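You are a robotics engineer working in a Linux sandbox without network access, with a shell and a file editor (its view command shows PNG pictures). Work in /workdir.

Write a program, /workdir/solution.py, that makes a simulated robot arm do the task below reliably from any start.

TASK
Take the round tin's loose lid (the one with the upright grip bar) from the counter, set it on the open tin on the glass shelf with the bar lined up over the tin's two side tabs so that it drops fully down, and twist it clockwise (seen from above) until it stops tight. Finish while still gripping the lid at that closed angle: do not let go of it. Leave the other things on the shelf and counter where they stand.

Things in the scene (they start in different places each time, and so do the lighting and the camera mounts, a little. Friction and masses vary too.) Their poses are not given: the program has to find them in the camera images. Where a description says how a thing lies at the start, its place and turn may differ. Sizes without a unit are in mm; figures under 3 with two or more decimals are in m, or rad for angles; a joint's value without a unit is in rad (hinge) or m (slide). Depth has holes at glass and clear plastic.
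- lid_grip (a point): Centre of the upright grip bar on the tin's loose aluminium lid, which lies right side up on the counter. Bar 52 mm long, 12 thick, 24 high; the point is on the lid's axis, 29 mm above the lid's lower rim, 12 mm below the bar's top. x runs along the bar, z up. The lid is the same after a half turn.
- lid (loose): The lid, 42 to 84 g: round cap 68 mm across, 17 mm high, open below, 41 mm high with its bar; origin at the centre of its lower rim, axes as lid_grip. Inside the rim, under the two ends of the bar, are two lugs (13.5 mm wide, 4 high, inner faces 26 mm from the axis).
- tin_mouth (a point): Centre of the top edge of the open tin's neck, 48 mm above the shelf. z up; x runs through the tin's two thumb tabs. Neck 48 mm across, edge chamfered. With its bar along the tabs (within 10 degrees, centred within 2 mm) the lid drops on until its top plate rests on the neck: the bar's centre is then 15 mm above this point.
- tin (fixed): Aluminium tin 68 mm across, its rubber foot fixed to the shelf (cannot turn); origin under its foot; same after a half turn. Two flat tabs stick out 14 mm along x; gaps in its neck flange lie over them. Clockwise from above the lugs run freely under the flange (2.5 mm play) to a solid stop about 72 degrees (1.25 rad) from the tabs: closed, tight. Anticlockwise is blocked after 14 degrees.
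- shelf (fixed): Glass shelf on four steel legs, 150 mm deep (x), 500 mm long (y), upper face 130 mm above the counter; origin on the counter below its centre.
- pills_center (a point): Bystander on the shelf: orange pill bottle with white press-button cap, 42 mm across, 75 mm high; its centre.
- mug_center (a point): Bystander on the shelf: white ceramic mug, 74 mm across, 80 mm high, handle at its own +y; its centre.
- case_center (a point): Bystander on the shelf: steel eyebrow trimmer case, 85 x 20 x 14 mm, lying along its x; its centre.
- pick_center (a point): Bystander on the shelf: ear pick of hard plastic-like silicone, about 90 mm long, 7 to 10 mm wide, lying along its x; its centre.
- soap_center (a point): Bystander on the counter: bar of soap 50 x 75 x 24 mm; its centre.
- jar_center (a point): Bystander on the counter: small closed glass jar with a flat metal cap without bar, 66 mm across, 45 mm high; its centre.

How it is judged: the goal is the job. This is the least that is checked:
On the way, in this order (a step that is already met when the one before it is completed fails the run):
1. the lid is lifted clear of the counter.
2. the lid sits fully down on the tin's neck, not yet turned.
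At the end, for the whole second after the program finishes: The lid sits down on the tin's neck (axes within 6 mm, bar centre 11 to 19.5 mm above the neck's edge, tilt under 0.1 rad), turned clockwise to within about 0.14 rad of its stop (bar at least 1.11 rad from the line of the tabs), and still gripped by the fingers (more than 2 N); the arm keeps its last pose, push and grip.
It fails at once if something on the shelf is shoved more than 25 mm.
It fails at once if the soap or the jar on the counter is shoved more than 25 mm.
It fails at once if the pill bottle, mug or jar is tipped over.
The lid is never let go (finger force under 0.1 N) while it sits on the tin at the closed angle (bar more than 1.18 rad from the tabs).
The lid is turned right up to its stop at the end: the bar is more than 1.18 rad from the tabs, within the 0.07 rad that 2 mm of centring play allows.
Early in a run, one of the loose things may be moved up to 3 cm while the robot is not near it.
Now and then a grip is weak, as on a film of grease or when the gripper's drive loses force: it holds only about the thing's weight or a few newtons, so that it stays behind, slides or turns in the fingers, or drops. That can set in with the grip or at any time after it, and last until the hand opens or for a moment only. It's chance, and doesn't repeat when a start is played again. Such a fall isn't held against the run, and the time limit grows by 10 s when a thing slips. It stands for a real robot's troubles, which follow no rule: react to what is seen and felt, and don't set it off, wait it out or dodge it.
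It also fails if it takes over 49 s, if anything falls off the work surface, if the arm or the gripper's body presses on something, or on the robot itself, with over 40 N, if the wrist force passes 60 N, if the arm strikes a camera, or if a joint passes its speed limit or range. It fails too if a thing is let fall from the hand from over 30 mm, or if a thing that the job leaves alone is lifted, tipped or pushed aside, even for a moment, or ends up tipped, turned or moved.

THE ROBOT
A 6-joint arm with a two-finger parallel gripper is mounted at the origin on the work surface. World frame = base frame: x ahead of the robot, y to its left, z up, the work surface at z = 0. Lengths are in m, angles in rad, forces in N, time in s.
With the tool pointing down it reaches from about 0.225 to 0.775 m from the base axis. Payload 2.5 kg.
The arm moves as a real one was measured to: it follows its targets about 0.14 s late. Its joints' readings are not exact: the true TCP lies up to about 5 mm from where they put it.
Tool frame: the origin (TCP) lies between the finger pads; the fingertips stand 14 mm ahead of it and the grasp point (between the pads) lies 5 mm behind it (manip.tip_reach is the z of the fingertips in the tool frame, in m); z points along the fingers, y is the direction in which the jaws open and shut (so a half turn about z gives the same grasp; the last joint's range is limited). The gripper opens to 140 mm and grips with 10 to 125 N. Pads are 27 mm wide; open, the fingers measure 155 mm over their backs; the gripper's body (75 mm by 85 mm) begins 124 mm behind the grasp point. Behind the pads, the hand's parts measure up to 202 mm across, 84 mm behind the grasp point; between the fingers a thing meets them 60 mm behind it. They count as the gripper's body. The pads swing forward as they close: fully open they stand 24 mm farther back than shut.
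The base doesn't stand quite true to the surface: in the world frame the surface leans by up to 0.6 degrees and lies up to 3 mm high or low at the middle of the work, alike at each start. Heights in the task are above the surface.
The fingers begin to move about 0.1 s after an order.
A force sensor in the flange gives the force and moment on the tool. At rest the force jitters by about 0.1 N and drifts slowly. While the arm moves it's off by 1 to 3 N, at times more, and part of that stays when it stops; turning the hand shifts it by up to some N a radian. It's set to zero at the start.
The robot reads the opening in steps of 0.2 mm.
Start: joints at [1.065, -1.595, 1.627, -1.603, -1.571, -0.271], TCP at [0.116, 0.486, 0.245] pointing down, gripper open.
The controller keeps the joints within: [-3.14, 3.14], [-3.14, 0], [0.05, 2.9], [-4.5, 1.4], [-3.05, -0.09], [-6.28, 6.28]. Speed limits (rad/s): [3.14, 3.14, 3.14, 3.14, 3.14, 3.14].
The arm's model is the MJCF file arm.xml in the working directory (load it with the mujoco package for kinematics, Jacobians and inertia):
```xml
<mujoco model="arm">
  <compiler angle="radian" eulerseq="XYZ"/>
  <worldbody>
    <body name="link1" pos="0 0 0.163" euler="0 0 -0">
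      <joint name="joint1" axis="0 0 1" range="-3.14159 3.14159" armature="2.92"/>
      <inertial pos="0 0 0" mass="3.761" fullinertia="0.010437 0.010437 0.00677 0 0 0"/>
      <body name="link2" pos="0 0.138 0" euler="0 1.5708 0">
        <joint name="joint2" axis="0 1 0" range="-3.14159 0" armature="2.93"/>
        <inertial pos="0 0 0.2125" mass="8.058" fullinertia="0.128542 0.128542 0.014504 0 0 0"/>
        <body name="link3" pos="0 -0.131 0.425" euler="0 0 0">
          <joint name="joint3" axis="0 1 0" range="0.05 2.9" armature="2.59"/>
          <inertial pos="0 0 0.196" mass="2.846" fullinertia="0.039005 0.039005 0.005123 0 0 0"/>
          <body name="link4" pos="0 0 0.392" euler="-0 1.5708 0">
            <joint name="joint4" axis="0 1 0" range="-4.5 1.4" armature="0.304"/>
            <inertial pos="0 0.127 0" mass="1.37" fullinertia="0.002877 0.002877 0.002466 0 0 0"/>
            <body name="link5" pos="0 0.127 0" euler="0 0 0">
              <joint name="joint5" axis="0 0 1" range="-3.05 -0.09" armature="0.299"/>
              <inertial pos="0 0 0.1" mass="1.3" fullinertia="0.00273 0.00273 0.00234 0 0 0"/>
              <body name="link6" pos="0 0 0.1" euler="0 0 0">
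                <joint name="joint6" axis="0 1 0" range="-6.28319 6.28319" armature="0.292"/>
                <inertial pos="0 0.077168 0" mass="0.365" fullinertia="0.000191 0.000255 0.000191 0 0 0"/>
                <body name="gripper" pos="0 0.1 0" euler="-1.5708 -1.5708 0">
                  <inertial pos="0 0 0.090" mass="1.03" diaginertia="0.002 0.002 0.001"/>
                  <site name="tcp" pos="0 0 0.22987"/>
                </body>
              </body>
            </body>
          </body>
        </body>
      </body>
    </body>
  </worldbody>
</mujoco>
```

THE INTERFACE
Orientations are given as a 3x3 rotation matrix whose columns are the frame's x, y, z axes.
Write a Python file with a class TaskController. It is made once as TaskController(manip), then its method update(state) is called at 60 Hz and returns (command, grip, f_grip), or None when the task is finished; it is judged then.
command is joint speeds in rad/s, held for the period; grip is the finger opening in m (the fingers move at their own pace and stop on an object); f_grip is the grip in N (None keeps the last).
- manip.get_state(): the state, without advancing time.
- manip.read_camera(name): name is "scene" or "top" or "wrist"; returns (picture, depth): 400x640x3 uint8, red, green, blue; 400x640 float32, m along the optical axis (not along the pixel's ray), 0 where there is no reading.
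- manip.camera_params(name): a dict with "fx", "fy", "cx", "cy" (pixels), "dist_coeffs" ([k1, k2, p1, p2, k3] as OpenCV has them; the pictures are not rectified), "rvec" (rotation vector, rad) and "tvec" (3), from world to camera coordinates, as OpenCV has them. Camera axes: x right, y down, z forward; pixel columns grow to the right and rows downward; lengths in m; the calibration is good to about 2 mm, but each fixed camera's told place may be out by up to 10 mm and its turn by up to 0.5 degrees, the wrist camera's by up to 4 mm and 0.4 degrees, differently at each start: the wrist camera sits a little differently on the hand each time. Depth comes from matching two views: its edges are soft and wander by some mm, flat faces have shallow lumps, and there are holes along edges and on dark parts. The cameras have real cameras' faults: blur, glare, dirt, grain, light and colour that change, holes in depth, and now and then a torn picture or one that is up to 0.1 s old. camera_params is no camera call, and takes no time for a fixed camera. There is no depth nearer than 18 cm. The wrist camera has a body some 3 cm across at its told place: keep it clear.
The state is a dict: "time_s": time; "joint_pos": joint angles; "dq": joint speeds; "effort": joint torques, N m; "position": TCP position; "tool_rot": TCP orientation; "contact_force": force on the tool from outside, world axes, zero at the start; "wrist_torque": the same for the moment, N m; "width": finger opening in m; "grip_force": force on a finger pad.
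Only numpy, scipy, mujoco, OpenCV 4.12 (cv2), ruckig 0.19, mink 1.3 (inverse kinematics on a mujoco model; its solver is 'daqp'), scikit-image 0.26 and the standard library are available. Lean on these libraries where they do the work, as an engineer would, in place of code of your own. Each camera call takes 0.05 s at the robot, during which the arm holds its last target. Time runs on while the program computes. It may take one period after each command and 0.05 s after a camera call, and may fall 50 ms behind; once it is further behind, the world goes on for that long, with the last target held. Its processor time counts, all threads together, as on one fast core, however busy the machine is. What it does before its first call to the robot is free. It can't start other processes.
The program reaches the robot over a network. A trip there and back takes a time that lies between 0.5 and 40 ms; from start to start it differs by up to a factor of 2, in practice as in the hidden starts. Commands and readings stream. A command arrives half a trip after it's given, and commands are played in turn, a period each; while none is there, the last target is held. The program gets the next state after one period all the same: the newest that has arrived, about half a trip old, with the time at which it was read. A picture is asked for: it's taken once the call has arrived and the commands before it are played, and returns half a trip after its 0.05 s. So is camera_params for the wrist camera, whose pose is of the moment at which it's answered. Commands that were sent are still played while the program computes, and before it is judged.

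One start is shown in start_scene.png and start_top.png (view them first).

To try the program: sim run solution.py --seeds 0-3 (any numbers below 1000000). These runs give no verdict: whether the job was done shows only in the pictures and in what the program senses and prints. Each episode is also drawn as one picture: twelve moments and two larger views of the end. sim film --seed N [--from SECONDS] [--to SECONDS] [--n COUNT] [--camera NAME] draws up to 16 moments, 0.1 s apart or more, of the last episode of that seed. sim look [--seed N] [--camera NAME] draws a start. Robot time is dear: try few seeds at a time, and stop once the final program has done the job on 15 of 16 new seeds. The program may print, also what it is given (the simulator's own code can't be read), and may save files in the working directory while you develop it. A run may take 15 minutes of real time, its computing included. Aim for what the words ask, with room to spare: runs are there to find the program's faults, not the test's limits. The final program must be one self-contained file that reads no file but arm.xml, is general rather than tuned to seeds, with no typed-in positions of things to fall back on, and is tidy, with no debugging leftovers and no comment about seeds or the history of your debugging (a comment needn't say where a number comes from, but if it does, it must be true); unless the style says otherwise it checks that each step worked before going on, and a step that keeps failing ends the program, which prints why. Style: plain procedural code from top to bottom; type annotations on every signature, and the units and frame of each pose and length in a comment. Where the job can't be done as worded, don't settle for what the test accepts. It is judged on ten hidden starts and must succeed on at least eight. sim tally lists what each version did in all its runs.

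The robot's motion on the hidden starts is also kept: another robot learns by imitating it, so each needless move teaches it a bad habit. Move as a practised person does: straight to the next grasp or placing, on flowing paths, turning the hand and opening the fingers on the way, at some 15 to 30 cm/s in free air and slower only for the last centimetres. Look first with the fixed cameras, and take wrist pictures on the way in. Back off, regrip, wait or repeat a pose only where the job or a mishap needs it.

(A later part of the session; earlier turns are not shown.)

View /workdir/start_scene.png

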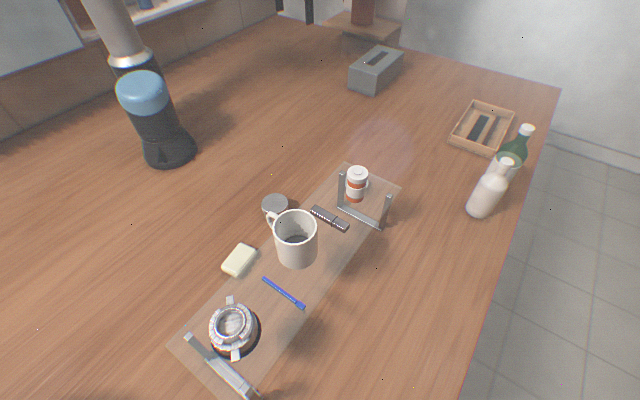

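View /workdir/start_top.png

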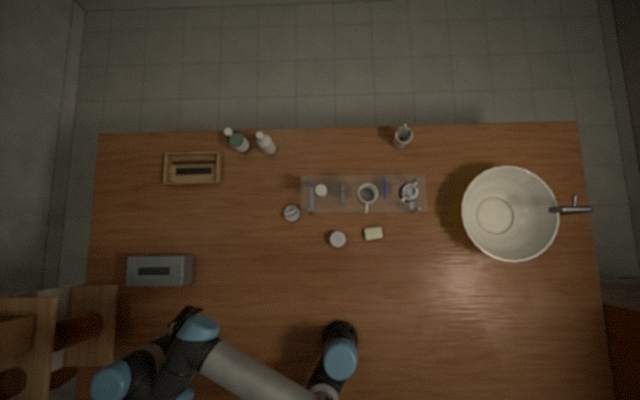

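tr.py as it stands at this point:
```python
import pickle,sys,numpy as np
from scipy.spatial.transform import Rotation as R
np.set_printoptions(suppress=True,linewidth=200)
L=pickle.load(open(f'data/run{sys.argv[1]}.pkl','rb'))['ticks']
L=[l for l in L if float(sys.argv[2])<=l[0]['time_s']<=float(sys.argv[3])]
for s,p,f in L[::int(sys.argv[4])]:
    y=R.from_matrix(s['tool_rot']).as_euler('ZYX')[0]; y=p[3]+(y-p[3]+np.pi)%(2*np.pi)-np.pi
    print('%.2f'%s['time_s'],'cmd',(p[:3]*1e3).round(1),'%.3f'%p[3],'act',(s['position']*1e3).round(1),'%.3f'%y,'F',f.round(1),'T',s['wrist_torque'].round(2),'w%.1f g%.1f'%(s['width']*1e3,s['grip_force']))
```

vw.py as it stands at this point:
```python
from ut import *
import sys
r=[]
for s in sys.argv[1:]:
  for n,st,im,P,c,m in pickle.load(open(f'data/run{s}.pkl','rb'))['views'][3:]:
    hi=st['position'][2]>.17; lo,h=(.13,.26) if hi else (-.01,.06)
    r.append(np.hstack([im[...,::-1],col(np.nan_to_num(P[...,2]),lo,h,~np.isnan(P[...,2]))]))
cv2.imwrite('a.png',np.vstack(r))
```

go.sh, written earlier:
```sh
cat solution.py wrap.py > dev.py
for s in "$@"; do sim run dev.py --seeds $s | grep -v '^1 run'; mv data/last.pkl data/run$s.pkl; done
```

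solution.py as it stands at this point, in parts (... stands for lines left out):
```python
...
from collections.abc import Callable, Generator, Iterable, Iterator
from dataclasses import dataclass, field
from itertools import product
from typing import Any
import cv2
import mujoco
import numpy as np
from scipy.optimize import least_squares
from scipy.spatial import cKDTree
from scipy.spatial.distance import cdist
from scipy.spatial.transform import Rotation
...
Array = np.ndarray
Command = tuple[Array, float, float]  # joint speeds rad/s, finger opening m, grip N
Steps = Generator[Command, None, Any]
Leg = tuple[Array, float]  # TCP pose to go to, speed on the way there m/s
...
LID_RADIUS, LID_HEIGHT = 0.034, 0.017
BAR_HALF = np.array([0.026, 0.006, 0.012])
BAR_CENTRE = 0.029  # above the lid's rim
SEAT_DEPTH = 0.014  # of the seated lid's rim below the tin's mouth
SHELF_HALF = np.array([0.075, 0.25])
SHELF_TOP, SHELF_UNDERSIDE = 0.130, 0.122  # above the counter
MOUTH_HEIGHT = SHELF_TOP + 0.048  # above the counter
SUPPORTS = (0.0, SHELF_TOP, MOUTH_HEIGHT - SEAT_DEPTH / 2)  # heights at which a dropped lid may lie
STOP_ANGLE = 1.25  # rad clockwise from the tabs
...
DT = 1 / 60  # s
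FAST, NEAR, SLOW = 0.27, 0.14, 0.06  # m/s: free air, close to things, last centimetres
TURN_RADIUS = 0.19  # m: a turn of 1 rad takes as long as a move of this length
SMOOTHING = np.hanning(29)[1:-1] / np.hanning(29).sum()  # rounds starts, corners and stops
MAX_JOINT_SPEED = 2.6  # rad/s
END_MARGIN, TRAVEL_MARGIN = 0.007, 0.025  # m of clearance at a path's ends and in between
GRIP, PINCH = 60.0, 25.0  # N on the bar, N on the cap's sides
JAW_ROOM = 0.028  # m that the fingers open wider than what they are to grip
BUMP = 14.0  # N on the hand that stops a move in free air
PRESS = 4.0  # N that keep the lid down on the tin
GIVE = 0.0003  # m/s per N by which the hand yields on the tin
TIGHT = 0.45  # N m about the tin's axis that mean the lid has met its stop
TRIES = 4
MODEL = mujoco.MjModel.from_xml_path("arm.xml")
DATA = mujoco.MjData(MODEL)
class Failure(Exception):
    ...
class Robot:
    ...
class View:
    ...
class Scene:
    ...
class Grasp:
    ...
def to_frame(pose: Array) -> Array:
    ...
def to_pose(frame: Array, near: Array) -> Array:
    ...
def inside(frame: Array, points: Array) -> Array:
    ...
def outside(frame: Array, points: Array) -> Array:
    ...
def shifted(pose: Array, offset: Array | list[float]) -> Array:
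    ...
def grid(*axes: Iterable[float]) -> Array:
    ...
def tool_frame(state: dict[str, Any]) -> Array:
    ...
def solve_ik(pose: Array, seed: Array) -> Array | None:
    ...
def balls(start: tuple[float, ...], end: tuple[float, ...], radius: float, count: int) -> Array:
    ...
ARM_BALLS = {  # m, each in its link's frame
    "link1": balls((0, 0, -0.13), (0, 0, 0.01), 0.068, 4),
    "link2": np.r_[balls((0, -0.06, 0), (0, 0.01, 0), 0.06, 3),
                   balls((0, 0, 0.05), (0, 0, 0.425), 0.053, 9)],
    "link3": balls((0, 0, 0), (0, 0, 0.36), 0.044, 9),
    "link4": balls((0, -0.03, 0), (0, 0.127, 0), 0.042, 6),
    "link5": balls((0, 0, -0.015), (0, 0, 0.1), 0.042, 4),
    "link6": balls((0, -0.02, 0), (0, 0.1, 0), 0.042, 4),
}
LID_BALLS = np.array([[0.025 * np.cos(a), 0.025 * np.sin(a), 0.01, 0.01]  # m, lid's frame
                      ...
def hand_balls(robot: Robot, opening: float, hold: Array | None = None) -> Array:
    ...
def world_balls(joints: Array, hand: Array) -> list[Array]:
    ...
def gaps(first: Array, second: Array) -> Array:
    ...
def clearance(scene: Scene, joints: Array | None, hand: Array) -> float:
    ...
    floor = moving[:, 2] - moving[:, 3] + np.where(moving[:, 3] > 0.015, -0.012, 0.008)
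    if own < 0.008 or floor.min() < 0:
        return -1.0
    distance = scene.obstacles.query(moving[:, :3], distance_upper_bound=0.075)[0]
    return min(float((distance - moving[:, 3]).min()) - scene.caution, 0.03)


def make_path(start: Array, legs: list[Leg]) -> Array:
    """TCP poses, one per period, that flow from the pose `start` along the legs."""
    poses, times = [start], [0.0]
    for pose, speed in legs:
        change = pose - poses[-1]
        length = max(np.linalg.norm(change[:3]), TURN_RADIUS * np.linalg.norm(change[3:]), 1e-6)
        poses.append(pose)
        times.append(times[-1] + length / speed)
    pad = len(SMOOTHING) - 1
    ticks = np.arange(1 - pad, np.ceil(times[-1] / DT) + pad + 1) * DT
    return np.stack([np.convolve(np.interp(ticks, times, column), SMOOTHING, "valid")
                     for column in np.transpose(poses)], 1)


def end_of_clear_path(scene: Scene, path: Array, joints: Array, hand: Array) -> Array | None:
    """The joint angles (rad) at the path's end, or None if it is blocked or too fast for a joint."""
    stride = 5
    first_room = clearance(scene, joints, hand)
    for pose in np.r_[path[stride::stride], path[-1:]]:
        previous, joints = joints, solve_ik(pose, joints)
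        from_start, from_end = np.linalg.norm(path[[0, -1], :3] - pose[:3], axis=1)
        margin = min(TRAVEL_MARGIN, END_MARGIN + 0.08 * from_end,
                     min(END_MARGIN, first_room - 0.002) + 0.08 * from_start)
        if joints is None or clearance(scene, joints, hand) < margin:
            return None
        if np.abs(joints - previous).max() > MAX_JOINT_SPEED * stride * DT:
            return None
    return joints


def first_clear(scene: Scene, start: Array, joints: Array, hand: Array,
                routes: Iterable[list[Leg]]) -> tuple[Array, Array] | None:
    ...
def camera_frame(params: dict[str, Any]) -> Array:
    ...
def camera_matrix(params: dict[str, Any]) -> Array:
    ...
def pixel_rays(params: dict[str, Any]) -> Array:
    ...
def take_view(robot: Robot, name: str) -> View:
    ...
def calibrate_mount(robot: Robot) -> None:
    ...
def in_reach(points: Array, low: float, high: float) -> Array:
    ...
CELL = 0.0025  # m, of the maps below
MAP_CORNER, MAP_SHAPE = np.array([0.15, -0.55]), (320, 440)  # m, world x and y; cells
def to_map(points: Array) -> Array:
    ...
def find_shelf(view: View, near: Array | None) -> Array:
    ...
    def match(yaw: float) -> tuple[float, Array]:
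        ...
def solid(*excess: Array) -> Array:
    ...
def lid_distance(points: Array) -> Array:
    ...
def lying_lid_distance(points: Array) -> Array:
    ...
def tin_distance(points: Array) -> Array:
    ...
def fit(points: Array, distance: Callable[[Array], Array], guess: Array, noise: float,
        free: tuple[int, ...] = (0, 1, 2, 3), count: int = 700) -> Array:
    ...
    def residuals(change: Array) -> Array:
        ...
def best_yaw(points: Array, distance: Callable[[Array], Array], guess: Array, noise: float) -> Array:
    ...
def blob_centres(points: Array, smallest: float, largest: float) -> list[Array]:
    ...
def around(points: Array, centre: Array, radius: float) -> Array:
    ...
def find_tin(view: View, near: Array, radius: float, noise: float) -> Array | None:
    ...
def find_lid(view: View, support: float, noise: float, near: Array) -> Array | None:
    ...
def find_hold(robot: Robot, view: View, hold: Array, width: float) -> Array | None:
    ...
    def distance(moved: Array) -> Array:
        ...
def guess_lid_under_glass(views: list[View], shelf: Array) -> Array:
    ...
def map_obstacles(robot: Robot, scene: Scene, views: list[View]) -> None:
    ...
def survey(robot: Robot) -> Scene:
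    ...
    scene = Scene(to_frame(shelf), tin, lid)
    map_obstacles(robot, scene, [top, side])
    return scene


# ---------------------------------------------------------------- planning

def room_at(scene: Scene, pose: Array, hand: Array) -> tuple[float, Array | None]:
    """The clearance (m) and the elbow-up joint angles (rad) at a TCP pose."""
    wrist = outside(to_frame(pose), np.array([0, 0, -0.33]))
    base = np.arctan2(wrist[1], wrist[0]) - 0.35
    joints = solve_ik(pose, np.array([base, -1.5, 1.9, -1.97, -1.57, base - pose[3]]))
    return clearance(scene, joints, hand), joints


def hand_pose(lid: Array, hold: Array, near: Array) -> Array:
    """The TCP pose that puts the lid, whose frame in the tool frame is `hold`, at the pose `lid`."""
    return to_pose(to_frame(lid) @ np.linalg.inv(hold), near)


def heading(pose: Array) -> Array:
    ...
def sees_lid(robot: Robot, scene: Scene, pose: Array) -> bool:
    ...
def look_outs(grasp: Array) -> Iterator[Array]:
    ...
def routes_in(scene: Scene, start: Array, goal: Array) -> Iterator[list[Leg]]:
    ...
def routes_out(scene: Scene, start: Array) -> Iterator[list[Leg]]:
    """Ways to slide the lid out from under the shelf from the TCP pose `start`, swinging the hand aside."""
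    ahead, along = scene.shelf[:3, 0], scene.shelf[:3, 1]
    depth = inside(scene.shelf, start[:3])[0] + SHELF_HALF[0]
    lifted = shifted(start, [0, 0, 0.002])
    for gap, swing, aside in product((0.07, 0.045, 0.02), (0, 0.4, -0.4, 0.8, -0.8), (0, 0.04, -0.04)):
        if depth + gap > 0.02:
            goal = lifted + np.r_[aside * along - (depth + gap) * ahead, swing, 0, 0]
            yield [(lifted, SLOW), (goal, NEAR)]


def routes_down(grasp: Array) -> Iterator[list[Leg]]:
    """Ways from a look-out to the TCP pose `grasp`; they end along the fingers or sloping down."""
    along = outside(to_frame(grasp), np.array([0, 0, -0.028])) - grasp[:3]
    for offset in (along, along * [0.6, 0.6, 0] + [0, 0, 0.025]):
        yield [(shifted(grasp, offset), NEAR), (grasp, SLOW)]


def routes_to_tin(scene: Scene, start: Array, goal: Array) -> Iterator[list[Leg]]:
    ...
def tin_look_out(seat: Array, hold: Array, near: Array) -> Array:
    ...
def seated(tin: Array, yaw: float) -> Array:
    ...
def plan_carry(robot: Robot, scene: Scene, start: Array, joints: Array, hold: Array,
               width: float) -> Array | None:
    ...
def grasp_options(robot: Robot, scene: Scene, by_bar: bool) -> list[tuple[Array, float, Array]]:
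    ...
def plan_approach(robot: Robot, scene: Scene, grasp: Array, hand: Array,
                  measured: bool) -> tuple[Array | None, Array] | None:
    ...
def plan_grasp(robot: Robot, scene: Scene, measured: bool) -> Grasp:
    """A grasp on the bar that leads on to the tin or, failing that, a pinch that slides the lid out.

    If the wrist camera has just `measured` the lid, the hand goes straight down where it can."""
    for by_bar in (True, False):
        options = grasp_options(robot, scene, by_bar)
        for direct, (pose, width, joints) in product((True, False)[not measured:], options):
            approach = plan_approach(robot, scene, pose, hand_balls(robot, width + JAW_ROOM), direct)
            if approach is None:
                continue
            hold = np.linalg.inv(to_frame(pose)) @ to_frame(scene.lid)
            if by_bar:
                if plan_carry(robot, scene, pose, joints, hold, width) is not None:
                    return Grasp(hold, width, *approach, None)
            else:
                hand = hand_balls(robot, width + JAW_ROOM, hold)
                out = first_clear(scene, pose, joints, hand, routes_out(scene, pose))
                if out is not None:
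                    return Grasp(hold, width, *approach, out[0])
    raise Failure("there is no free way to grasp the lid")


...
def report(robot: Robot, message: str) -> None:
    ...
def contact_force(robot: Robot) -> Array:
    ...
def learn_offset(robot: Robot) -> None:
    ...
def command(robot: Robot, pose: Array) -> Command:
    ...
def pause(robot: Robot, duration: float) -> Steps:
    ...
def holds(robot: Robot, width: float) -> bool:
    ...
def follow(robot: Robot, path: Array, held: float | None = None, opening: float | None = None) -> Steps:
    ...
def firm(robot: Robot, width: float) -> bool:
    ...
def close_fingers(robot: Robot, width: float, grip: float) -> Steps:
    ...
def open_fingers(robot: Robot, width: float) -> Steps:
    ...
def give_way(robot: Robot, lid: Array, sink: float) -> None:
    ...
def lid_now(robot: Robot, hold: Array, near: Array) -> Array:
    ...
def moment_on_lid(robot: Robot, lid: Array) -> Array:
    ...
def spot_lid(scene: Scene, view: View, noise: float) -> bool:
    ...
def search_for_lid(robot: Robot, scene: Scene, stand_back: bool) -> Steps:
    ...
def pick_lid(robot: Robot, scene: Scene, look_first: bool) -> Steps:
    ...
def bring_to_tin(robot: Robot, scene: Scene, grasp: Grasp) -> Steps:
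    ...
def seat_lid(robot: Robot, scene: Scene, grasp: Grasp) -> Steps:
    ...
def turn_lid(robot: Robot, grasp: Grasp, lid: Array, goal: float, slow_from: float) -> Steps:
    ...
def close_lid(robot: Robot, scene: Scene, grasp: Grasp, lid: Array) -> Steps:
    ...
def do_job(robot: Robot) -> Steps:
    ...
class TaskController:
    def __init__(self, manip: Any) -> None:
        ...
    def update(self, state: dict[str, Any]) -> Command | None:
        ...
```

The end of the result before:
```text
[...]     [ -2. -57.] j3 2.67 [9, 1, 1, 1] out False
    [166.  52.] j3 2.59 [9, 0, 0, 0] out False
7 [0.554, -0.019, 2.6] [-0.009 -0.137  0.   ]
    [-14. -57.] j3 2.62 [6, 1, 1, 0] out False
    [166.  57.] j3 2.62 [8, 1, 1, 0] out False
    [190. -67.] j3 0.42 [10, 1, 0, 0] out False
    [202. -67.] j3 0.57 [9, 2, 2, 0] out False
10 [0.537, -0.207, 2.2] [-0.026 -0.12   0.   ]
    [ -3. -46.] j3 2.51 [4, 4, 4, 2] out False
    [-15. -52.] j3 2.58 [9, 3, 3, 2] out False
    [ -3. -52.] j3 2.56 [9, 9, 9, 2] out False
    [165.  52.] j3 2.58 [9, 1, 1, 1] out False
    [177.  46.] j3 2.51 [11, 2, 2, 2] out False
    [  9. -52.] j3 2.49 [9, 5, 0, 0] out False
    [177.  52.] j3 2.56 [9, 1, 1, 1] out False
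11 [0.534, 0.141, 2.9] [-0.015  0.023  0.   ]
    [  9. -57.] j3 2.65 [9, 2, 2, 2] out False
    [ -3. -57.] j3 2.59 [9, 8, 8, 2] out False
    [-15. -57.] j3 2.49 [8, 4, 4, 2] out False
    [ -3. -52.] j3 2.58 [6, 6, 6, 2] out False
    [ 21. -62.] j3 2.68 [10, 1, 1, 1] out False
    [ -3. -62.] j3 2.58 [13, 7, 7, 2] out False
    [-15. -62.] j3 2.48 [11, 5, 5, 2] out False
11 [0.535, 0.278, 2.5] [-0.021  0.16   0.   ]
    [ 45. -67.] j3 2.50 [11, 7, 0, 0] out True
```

```bash
cd /workdir; python - <<'E'
s=open('solution.py').read()
a=s.index("    for gap, swing, aside in product(");b=s.index("def routes_down(")
s=s[:a]+'''    for asides, gap in product(((0, 0.04, -0.04), (0.09, -0.09)), (0.07, 0.045, 0.02)):
        for swing, aside in product((0, 0.4, -0.4, 0.8, -0.8), asides) if depth + gap > 0.02 else ():
            change = np.r_[aside * along - (depth + gap) * ahead, swing, 0, 0]
            via = lifted + change / 2 + np.r_[0.3 * aside * along, 0, 0, 0]
            yield [(lifted, SLOW), (via, NEAR), (lifted + change, NEAR)]


'''+s[b:]
s=s.replace('''    first_room = clearance(scene, joints, hand)
''','''    if room_at(scene, path[-1], hand)[0] < END_MARGIN:
        return None
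    first_room = clearance(scene, joints, hand)
''')
a=s.index("def room_at(");b=s.index("def hand_pose(")
f=s[a:b]; s=s[:a]+s[b:]; s=s.replace("def make_path(",f+"def make_path(")
s=s.replace("options = grasp_options(robot, scene, by_bar)\n","options = grasp_options(robot, scene, by_bar)[:16]\n")
open('solution.py','w').write(s)
E
bash go.sh 2 0 11
```

```text
seed 2: ran (19.68 s, 0.88 s of it while the program computed)
  peaks (forces smoothed over 0.04 s; joint_speed as a share of its limit): {'wrist_N': 11.05, 'joint_speed': 0.8}
  printed:
       [0.13] survey lid [533.5, -178.9, 0.0, -3.0, 0.0, 0.0] tin [532.2, -288.8, 177.3, 96.8, 0.0, 0.0] d=65 (288 ms)
       [0.13] plan_grasp [540.5, -179.3, 20.9, -3.0, -57.0, 180.0] w=0.068 look=True (232 ms)
       [4.61] find_lid [549.6, -169.5, -0.7, 119.0, 0.0, 0.0] (16 ms)
       [4.61] plan_grasp [556.6, -169.9, 19.8, -3.0, -62.0, 180.0] w=0.068 look=False (220 ms)
      6.4 s: sliding the lid out from under the shelf
       [8.24] plan_grasp [390.6, -204.0, 36.3, -38.1, 0.0, 180.0] w=0.012 look=True (58 ms)
       [10.47] find_lid [387.0, -206.2, -2.5, 143.4, 0.0, 0.0] (23 ms)
       [10.47] plan_grasp [387.0, -206.2, 32.5, -36.6, 0.0, 180.0] w=0.012 look=False (60 ms)
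       [14.10] find_hold rel [0.8, 0.6, 0.9, 0.0, -0.3, 0.0] (12 ms)
       [14.10] find_tin [531.6, -290.4, 175.0, 99.5, 0.0, 0.0] (16 ms)
     18.3 s: the lid is tight, 1.29 rad from the tabs
seed 2 drawn, picture: /workdir/pics/film_16_2.png
seed 0: ran (12.32 s, 0.4 s of it while the program computed)
  peaks (forces smoothed over 0.04 s; joint_speed as a share of its limit): {'wrist_N': 5.31, 'joint_speed': 0.43}
  printed:
       [0.13] survey lid [471.9, 162.9, -1.0, 31.1, 0.0, 0.0] tin [568.9, 212.2, 177.6, 36.9, 0.0, 0.0] d=-15 (256 ms)
       [0.13] plan_grasp [471.9, 162.9, 39.0, 31.1, -32.0, 180.0] w=0.012 look=True (88 ms)
       [3.08] find_lid [468.5, 163.6, -5.3, 23.5, 0.0, 0.0] (24 ms)
       [3.08] plan_grasp [468.5, 163.6, 34.7, 23.5, -32.0, 180.0] w=0.012 look=False (48 ms)
       [6.65] find_hold rel [0.4, 0.5, 0.9, 0.0, 1.1, 0.0] (11 ms)
       [6.65] find_tin [565.1, 215.9, 171.5, 39.0, 0.0, 0.0] (20 ms)
     11.0 s: the lid is tight, 1.27 rad from the tabs
seed 0 drawn, picture: /workdir/pics/film_17_0.png
seed 11: ran (13.17 s, 0.38 s of it while the program computed)
  peaks (forces smoothed over 0.04 s; joint_speed as a share of its limit): {'wrist_N': 7.88, 'joint_speed': 0.74}
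  printed:
       [0.12] survey lid [489.6, -31.7, 0.0, -3.0, 0.0, 0.0] tin [550.7, -44.4, 177.3, 109.5, 0.0, 0.0] d=25 (234 ms)
       [0.12] plan_grasp [489.6, -31.7, 40.4, -3.0, -41.0, 180.0] w=0.012 look=True (56 ms)
       [3.43] find_lid [480.2, -21.2, -3.9, 92.0, 0.0, 0.0] (32 ms)
       [3.43] plan_grasp [480.2, -21.2, 34.6, 2.0, -41.0, 180.0] w=0.052 look=False (72 ms)
       [7.38] find_hold rel [-1.0, 0.7, 1.0, 0.0, 0.0, 0.7] (12 ms)
       [7.38] find_tin [557.8, -43.7, 174.2, 110.3, 0.0, 0.0] (40 ms)
     11.9 s: the lid is tight, 1.26 rad from the tabs
seed 11 drawn, picture: /workdir/pics/film_18_11.png
```

View /workdir/pics/film_16_2.png

View /workdir/pics/film_18_11.png

```bash
cd /workdir; python tr.py 11 7.4 13 6; echo; python tr.py 2 4.4 11 10; python vw.py 2 11
```

View /workdir/a.png

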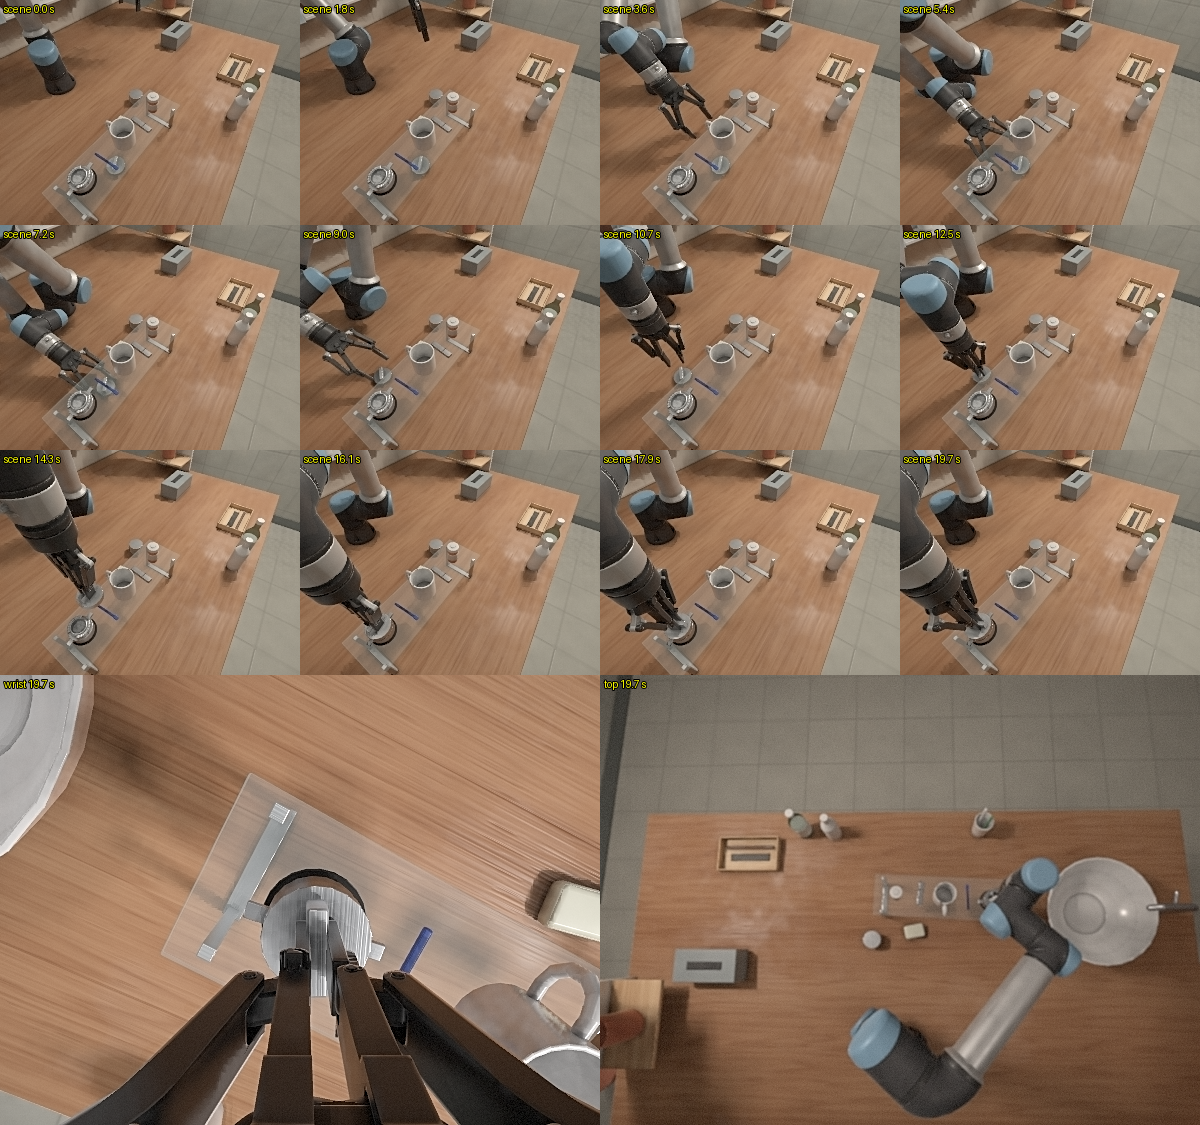

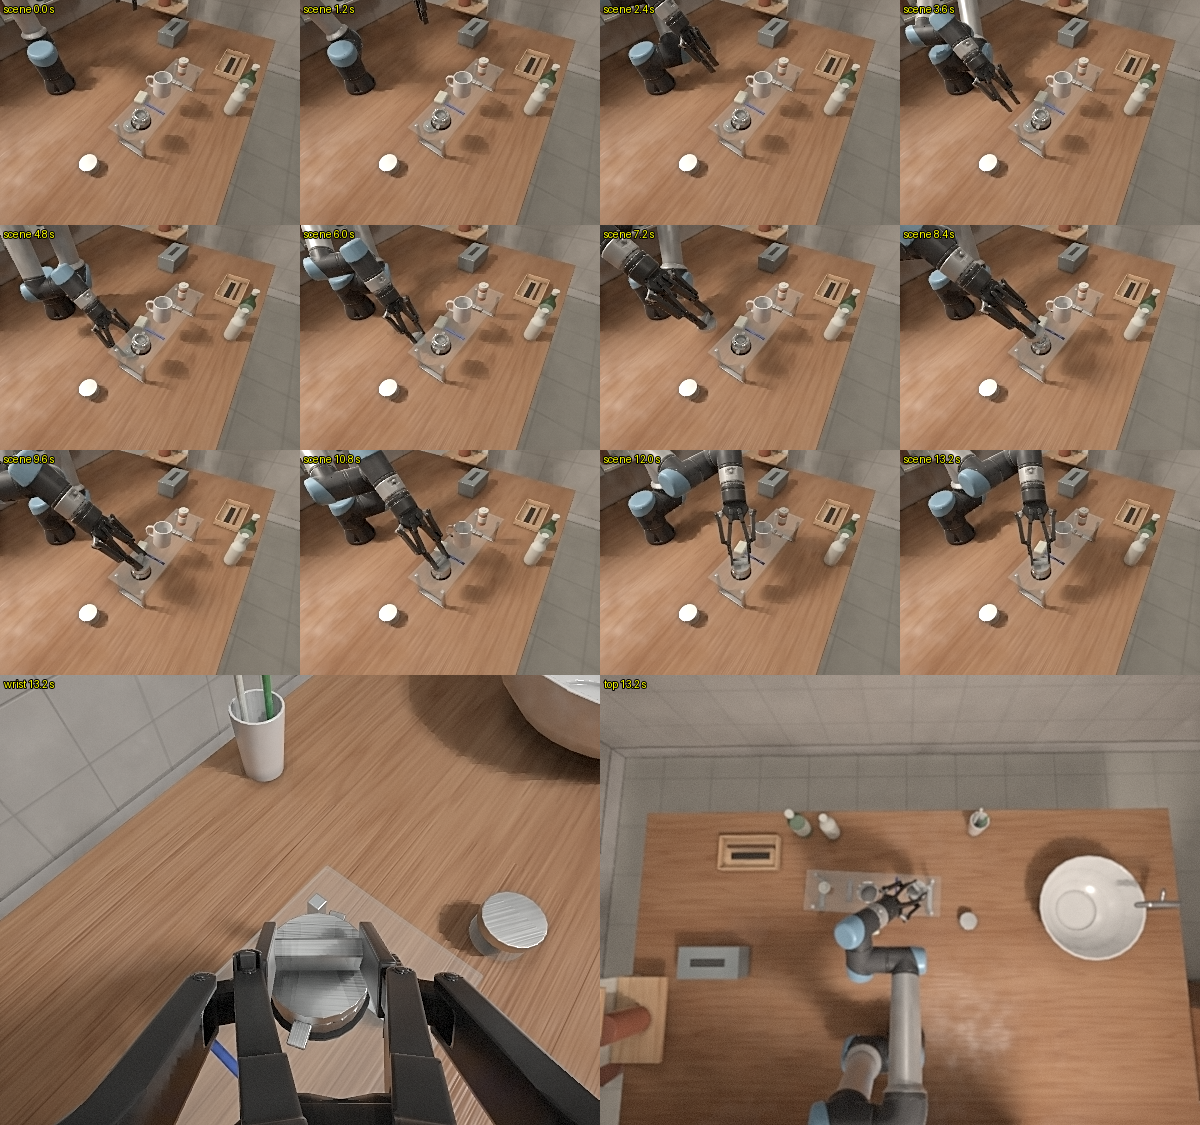

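```text
7.41 cmd [450.5 -79.9 251.7] 0.340 act [450.4 -79.8 251.6] 0.340 F [ 0.1 -0.2 -0.2] T [-0.46  1.26  0.  ] w48.8 g61.2
7.51 cmd [451.8 -79.4 251.4] 0.340 act [450.4 -79.8 251.6] 0.340 F [-0.1 -0.   0.2] T [-0.46  1.28  0.  ] w48.8 g61.2
7.61 cmd [457.4 -77.5 250.2] 0.341 act [451.2 -79.7 251.5] 0.340 F [-0.6 -0.3 -0.3] T [-0.46  1.32  0.02] w48.8 g61.2
7.71 cmd [467.9 -73.8 247.9] 0.342 act [454.9 -78.5 250.8] 0.340 F [-0.8 -0.3  0.2] T [-0.47  1.31  0.  ] w48.8 g61.2
7.81 cmd [480.7 -69.4 245.2] 0.344 act [462.8 -75.9 249.1] 0.341 F [ 0.1 -0.2  0.2] T [-0.46  1.32  0.02] w48.8 g61.2
7.91 cmd [493.6 -64.9 242.4] 0.345 act [473.9 -72.1 246.7] 0.343 F [-0.5 -0.9 -0.2] T [-0.46  1.29  0.01] w48.8 g61.2
8.01 cmd [506.6 -60.4 239.6] 0.347 act [486.3 -67.8 244. ] 0.345 F [-0.2  0.1 -0.2] T [-0.47  1.28 -0.  ] w48.8 g61.2
8.11 cmd [519.6 -55.9 236.8] 0.349 act [499.2 -63.3 241.2] 0.346 F [ 0.4 -0.  -0. ] T [-0.46  1.26  0.01] w48.8 g61.2
8.21 cmd [532.5 -51.4 234. ] 0.350 act [512.1 -58.8 238.4] 0.348 F [ 0.1 -0.3  0. ] T [-0.45  1.28 -0.  ] w48.8 g61.2
8.31 cmd [544.8 -47.1 231.1] 0.352 act [525.1 -54.2 235.6] 0.349 F [ 0.6  0.2 -0.3] T [-0.47  1.28  0.01] w48.8 g61.2
8.41 cmd [553.6 -44.1 227.2] 0.353 act [537.6 -49.8 232.7] 0.351 F [0.3 0.  0.3] T [-0.47  1.24  0.01] w48.8 g61.2
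8.51 cmd [557.2 -42.8 222.2] 0.353 act [548.  -46.1 229.3] 0.352 F [ 0.8  0.2 -0.4] T [-0.46  1.2   0.01] w48.8 g61.2
8.61 cmd [557.7 -42.6 217. ] 0.353 act [554.3 -43.8 224.8] 0.353 F [0.1 0.  0.3] T [-0.45  1.21 -0.01] w48.8 g61.2
8.71 cmd [557.7 -42.6 213.7] 0.353 act [556.7 -42.9 219.6] 0.353 F [-0.5 -0.1 -0.1] T [-0.46  1.27  0.01] w48.8 g61.2
8.81 cmd [557.7 -42.6 211.9] 0.353 act [557.4 -42.7 215.7] 0.353 F [0.1 0.  0.5] T [-0.48  1.28  0.01] w48.8 g61.2
8.91 cmd [557.7 -42.6 210.2] 0.353 act [557.6 -42.6 213.1] 0.353 F [ 0.  -0.1  0. ] T [-0.46  1.3   0.02] w48.8 g61.2
9.01 cmd [557.7 -42.6 208.5] 0.353 act [557.6 -42.6 211.2] 0.353 F [-0.  -0.3  0.1] T [-0.48  1.29  0.01] w48.8 g61.2
9.11 cmd [557.7 -42.6 206.8] 0.353 act [557.6 -42.6 209.4] 0.353 F [-0.1 -0.3  0.1] T [-0.5   1.28  0.  ] w48.8 g61.2
9.21 cmd [557.7 -42.6 205.1] 0.353 act [557.7 -42.6 207.7] 0.353 F [ 0.2 -0.6  0.4] T [-0.48  1.29  0.01] w48.8 g61.2
9.31 cmd [557.7 -42.6 203.4] 0.353 act [557.7 -42.6 206. ] 0.353 F [0.2 0.4 0.4] T [-0.47  1.29  0.03] w48.8 g61.2
9.41 cmd [557.7 -42.6 201.7] 0.353 act [557.7 -42.6 204.3] 0.353 F [-0.2  0.4  0.3] T [-0.49  1.27  0.02] w48.8 g61.2
9.51 cmd [557.7 -42.6 200. ] 0.353 act [557.7 -42.6 202.6] 0.353 F [0.1 0.1 0. ] T [-0.46  1.28  0.01] w48.8 g61.2
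9.61 cmd [557.7 -42.6 198.9] 0.353 act [557.7 -42.6 200.9] 0.353 F [0.  0.3 0.2] T [-0.48  1.28 -0.  ] w48.8 g61.2
9.71 cmd [557.7 -42.6 198. ] 0.353 act [557.6 -42.6 199.5] 0.353 F [-0.1  0.5  0.2] T [-0.47  1.28  0.01] w48.8 g61.2
9.81 cmd [557.7 -42.6 197.1] 0.353 act [557.6 -42.6 198.4] 0.353 F [0.4 0.1 0.6] T [-0.47  1.27  0.02] w48.8 g61.2
9.91 cmd [557.7 -42.6 197.4] 0.353 act [557.8 -42.6 197.8] 0.354 F [-1.1  0.2  5. ] T [-0.09  0.59  0.08] w48.8 g61.5
10.01 cmd [557.7 -42.6 197.4] 0.353 act [558.  -42.6 197.8] 0.354 F [-1.1  0.5  5.6] T [-0.04  0.49  0.07] w48.8 g61.6
10.11 cmd [557.7 -42.6 197.5] 0.350 act [557.9 -42.6 197.9] 0.354 F [-0.2  0.4  4.3] T [-0.14  0.5   0.03] w48.8 g61.5
10.21 cmd [557.7 -42.6 197.5] 0.313 act [557.9 -42.7 197.9] 0.352 F [ 0.3 -0.5  3.8] T [-0.25  0.62 -0.01] w48.8 g61.5
10.31 cmd [557.8 -42.6 197.4] 0.237 act [557.9 -42.9 197.8] 0.329 F [ 0.4 -0.9  3.3] T [-0.37  0.69 -0.11] w48.8 g61.4
10.41 cmd [557.9 -42.6 197.4] 0.129 act [558.  -43.  197.6] 0.273 F [-0.  -1.1  4.6] T [-0.29  0.45 -0.13] w48.8 g61.5
10.51 cmd [558.  -42.6 197.5] 0.019 act [558.2 -43.  197.4] 0.185 F [ 0.2 -0.3  6.6] T [-0.16  0.12 -0.11] w48.8 g61.6
10.61 cmd [558.1 -42.7 197.6] -0.091 act [558.3 -42.9 197.3] 0.082 F [-0.3 -0.1  6.9] T [-0.14  0.05 -0.11] w48.8 g61.6
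10.71 cmd [558.2 -42.7 197.7] -0.201 act [558.4 -42.9 197.3] -0.026 F [-0.2 -0.1  5.7] T [-0.15  0.19 -0.11] w48.8 g61.6
10.81 cmd [558.4 -42.8 197.7] -0.311 act [558.5 -42.9 197.3] -0.137 F [-0.2 -0.1  4.7] T [-0.13  0.29 -0.07] w48.8 g61.5
10.91 cmd [558.4 -42.8 197.7] -0.421 act [558.5 -43.  197.3] -0.247 F [0.2 0.4 4.1] T [-0.05  0.39 -0.08] w48.8 g61.5
11.01 cmd [558.5 -42.9 197.7] -0.531 act [558.6 -43.2 197.3] -0.358 F [-1.4 -0.1  4.5] T [-0.1   0.69 -0.19] w48.8 g61.5
11.11 cmd [558.6 -43.  197.8] -0.641 act [558.6 -43.3 197.4] -0.469 F [-2.7  0.4  4.8] T [-0.07  0.93 -0.25] w48.8 g61.6
11.21 cmd [558.6 -43.  197.8] -0.745 act [558.6 -43.5 197.4] -0.580 F [-4.6  0.6  6.7] T [-0.09  1.37 -0.49] w48.8 g61.9
11.31 cmd [558.6 -43.1 197.9] -0.821 act [558.6 -43.5 197.5] -0.687 F [-3.2 -0.3  5.6] T [-0.26  1.27 -0.66] w48.8 g61.7
11.41 cmd [558.6 -43.1 197.9] -0.866 act [558.5 -43.4 197.7] -0.775 F [-4.4  0.2  4.8] T [-0.02  1.59 -0.77] w48.8 g61.7
11.51 cmd [558.5 -43.2 197.9] -0.891 act [558.5 -43.3 197.8] -0.835 F [-2.3 -0.   3.1] T [ 0.23  1.52 -0.66] w48.8 g61.5
11.61 cmd [558.5 -43.2 197.9] -0.916 act [558.5 -43.1 197.8] -0.872 F [-3.   1.5  3. ] T [ 0.67  1.59 -0.01] w48.8 g61.5
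11.71 cmd [558.5 -43.1 197.9] -0.902 act [558.5 -43.  197.9] -0.899 F [-1.5 -0.1  2.4] T [0.33 1.37 0.86] w48.8 g61.3
11.81 cmd [558.5 -43.1 197.8] -0.902 act [558.5 -43.1 198. ] -0.902 F [-1.8 -0.6  3.1] T [0.21 1.2  0.69] w48.8 g61.3

4.40 cmd [ 475.1 -175.8   21.7] -0.052 act [ 471.  -176.6   23.6] -0.055 F [-0.1  0.2 -0.8] T [ 0.12  1.6  -0.04] w95.9 g0.0
4.83 cmd [ 475.4 -175.9   21.6] -0.052 act [ 475.4 -175.9   21.5] -0.053 F [ 0.6  0.  -0.1] T [ 0.11  1.59 -0.05] w95.9 g0.0
4.99 cmd [ 479.1 -175.4   22.3] -0.052 act [ 475.7 -175.8   21.6] -0.052 F [-0.   0.  -0.1] T [ 0.12  1.62 -0.03] w95.9 g0.0
5.16 cmd [ 496.  -173.2   25.7] -0.052 act [ 481.1 -175.3   22.8] -0.052 F [-0.7 -0.2  0.3] T [ 0.1   1.63 -0.04] w95.9 g0.0
5.33 cmd [ 518.2 -170.4   30. ] -0.052 act [ 498.  -173.4   26.1] -0.052 F [ 0.3 -0.   0. ] T [ 0.11  1.64 -0.04] w95.9 g0.0
5.49 cmd [ 534.7 -169.    30.4] -0.052 act [ 518.8 -170.8   29.7] -0.052 F [0.1 0.3 0.2] T [ 0.13  1.64 -0.04] w95.9 g0.0
5.66 cmd [ 544.4 -169.3   26.3] -0.052 act [ 534.5 -169.3   29.6] -0.052 F [ 0.4 -0.2 -0.2] T [ 0.13  1.64 -0.03] w95.9 g0.0
5.83 cmd [ 552.6 -169.7   21.9] -0.052 act [ 544.7 -169.4   25.9] -0.052 F [ 0.2 -0.2  0.4] T [ 0.11  1.68 -0.04] w95.9 g0.0
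5.99 cmd [ 556.4 -169.9   19.9] -0.052 act [ 552.5 -169.7   21.9] -0.052 F [ 0.2  0.  -0. ] T [ 0.11  1.67 -0.05] w95.9 g0.0
6.16 cmd [ 556.6 -169.9   19.8] -0.052 act [ 556.  -169.8   20.1] -0.052 F [0.2 0.2 0.1] T [ 0.11  1.69 -0.05] w95.9 g0.0
6.33 cmd [ 556.6 -169.9   19.8] -0.052 act [ 556.5 -169.9   19.8] -0.052 F [ 0.6 -0.3 -0. ] T [ 0.12  1.69 -0.04] w75.7 g0.0
6.49 cmd [ 556.5 -169.9   19.9] -0.052 act [ 556.6 -169.9   19.9] -0.052 F [-0.1  0.1  1.5] T [0.12 1.3  0.06] w66.4 g27.5
6.66 cmd [ 550.9 -171.9   21.1] -0.038 act [ 556.  -170.1   20. ] -0.051 F [ 0.3 -0.1 -1.2] T [0.15 1.89 0.  ] w66.4 g27.3
6.83 cmd [ 532.3 -178.3   21.8] 0.008 act [ 548.6 -172.4   20.8] -0.031 F [ 1.1  0.4 -0.2] T [0.13 1.84 0.03] w66.4 g27.3
6.99 cmd [ 510.3 -185.9   21.8] 0.063 act [ 530.3 -178.9   20.7] 0.014 F [ 0.1 -0.5 -0.4] T [ 0.    1.88 -0.02] w66.4 g27.3
7.16 cmd [ 488.2 -193.4   21.8] 0.118 act [ 508.7 -186.7   20.7] 0.068 F [ 0.5 -0.2  2. ] T [0.05 1.14 0.02] w66.4 g27.4
7.33 cmd [ 465.6 -197.9   21.8] 0.175 act [ 486.7 -194.3   20.8] 0.122 F [-0.1  0.2  2.5] T [ 0.08  0.59 -0.01] w66.4 g27.4
7.49 cmd [ 442.3 -199.4   21.8] 0.233 act [ 464.2 -199.1   20.9] 0.179 F [1.2 0.  4.7] T [ 0.26 -0.32 -0.09] w66.4 g27.5
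7.66 cmd [ 419.1 -200.5   21.8] 0.292 act [ 441.1 -201.2   21. ] 0.238 F [ 1.9 -0.4  6. ] T [ 0.57 -1.26 -0.19] w66.4 g27.6
7.83 cmd [ 401.3 -201.4   21.8] 0.337 act [ 418.5 -202.2   21.2] 0.295 F [ 0.1 -0.9  5.6] T [ 0.63 -1.44 -0.24] w66.4 g27.6
7.99 cmd [ 397.2 -201.6   21.8] 0.348 act [ 402.4 -202.3   21.7] 0.335 F [-1.1  0.1 -1.8] T [-0.08  0.55 -0.15] w66.4 g27.4
8.16 cmd [ 397.2 -201.6   21.8] 0.348 act [ 397.8 -201.9   21.8] 0.346 F [-0.9  0.  -4.6] T [-0.42  1.36 -0.1 ] w66.4 g27.4
8.32 cmd [ 397.2 -201.6   22.2] 0.348 act [ 397.2 -201.7   21.8] 0.348 F [-0.9  0.2 -4.8] T [-0.53  1.59 -0.03] w95.9 g0.0
8.49 cmd [ 397.2 -201.6   30.9] 0.348 act [ 397.2 -201.6   23. ] 0.347 F [-0.3 -0.4 -4.2] T [-0.59  1.64 -0.03] w95.9 g0.0
8.66 cmd [ 396.6 -201.6   51.6] 0.338 act [ 397.1 -201.6   33.3] 0.346 F [-0.4  0.3 -3.4] T [-0.57  1.68 -0.04] w95.9 g0.0
8.82 cmd [ 391.7 -201.1   69.9] 0.248 act [ 396.  -201.9   52.7] 0.325 F [-0.7 -0.8 -2.2] T [-0.59  1.62 -0.13] w95.9 g0.0
8.99 cmd [ 383.  -200.3   84.5] 0.091 act [ 390.6 -200.9   70.1] 0.227 F [-1.5 -0.1 -0.6] T [-0.38  1.54 -0.05] w88.1 g0.0
9.16 cmd [ 374.  -199.5   98.8] -0.071 act [ 382.2 -198.9   83.2] 0.080 F [ 0.   0.  -1.2] T [-0.07  1.37 -0.01] w46.6 g0.0
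9.32 cmd [ 365.1 -198.7  113.1] -0.233 act [ 372.8 -197.7   96.8] -0.080 F [ 0.4  0.8 -0.1] T [ 0.13  1.1  -0.  ] w40.0 g0.0
9.49 cmd [ 356.1 -197.9  127.4] -0.394 act [ 363.8 -197.3  112. ] -0.243 F [-0.   0.2 -0.5] T [ 0.26  0.8  -0.  ] w40.0 g0.0
9.66 cmd [ 347.6 -197.1  141.1] -0.553 act [ 355.3 -197.1  127.3] -0.406 F [0.6 0.2 0. ] T [ 0.28  0.47 -0.01] w40.0 g0.0
9.82 cmd [ 348.6 -196.7  143.3] -0.651 act [ 348.4 -197.   140.5] -0.557 F [ 0.4 -0.3  0.2] T [ 0.12  0.15 -0.03] w40.0 g0.0
9.99 cmd [ 363.1 -196.6  129.4] -0.665 act [ 351.3 -197.   141.1] -0.643 F [-0.7  0.3  1.2] T [ 0.    0.03 -0.04] w40.0 g0.0
10.16 cmd [ 376.9 -196.6  115.6] -0.665 act [ 364.4 -196.8  128.2] -0.662 F [-0.2  0.5  0. ] T [ 0.03 -0.05 -0.03] w40.0 g0.0
10.32 cmd [ 381.1 -196.6  111.4] -0.665 act [ 376.4 -196.6  115.9] -0.664 F [ 0.5 -0.1 -0.9] T [ 0.02 -0.07 -0.03] w40.0 g0.0
10.62 cmd [ 381.2 -196.7  110.9] -0.664 act [ 381.  -196.6  111.4] -0.665 F [-0.3  0.2  0.1] T [ 0.02 -0.03 -0.02] w40.0 g0.0
10.79 cmd [ 382.2 -198.3  102.4] -0.660 act [ 381.3 -196.9  110.2] -0.664 F [-0.4  0.1  0.5] T [ 0.03 -0.   -0.03] w40.0 g0.0
10.96 cmd [ 384.5 -202.2   81.7] -0.649 act [ 382.6 -198.9  100.1] -0.659 F [ 0.2 -0.1  0.9] T [0.03 0.01 0.  ] w40.0 g0.0
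```

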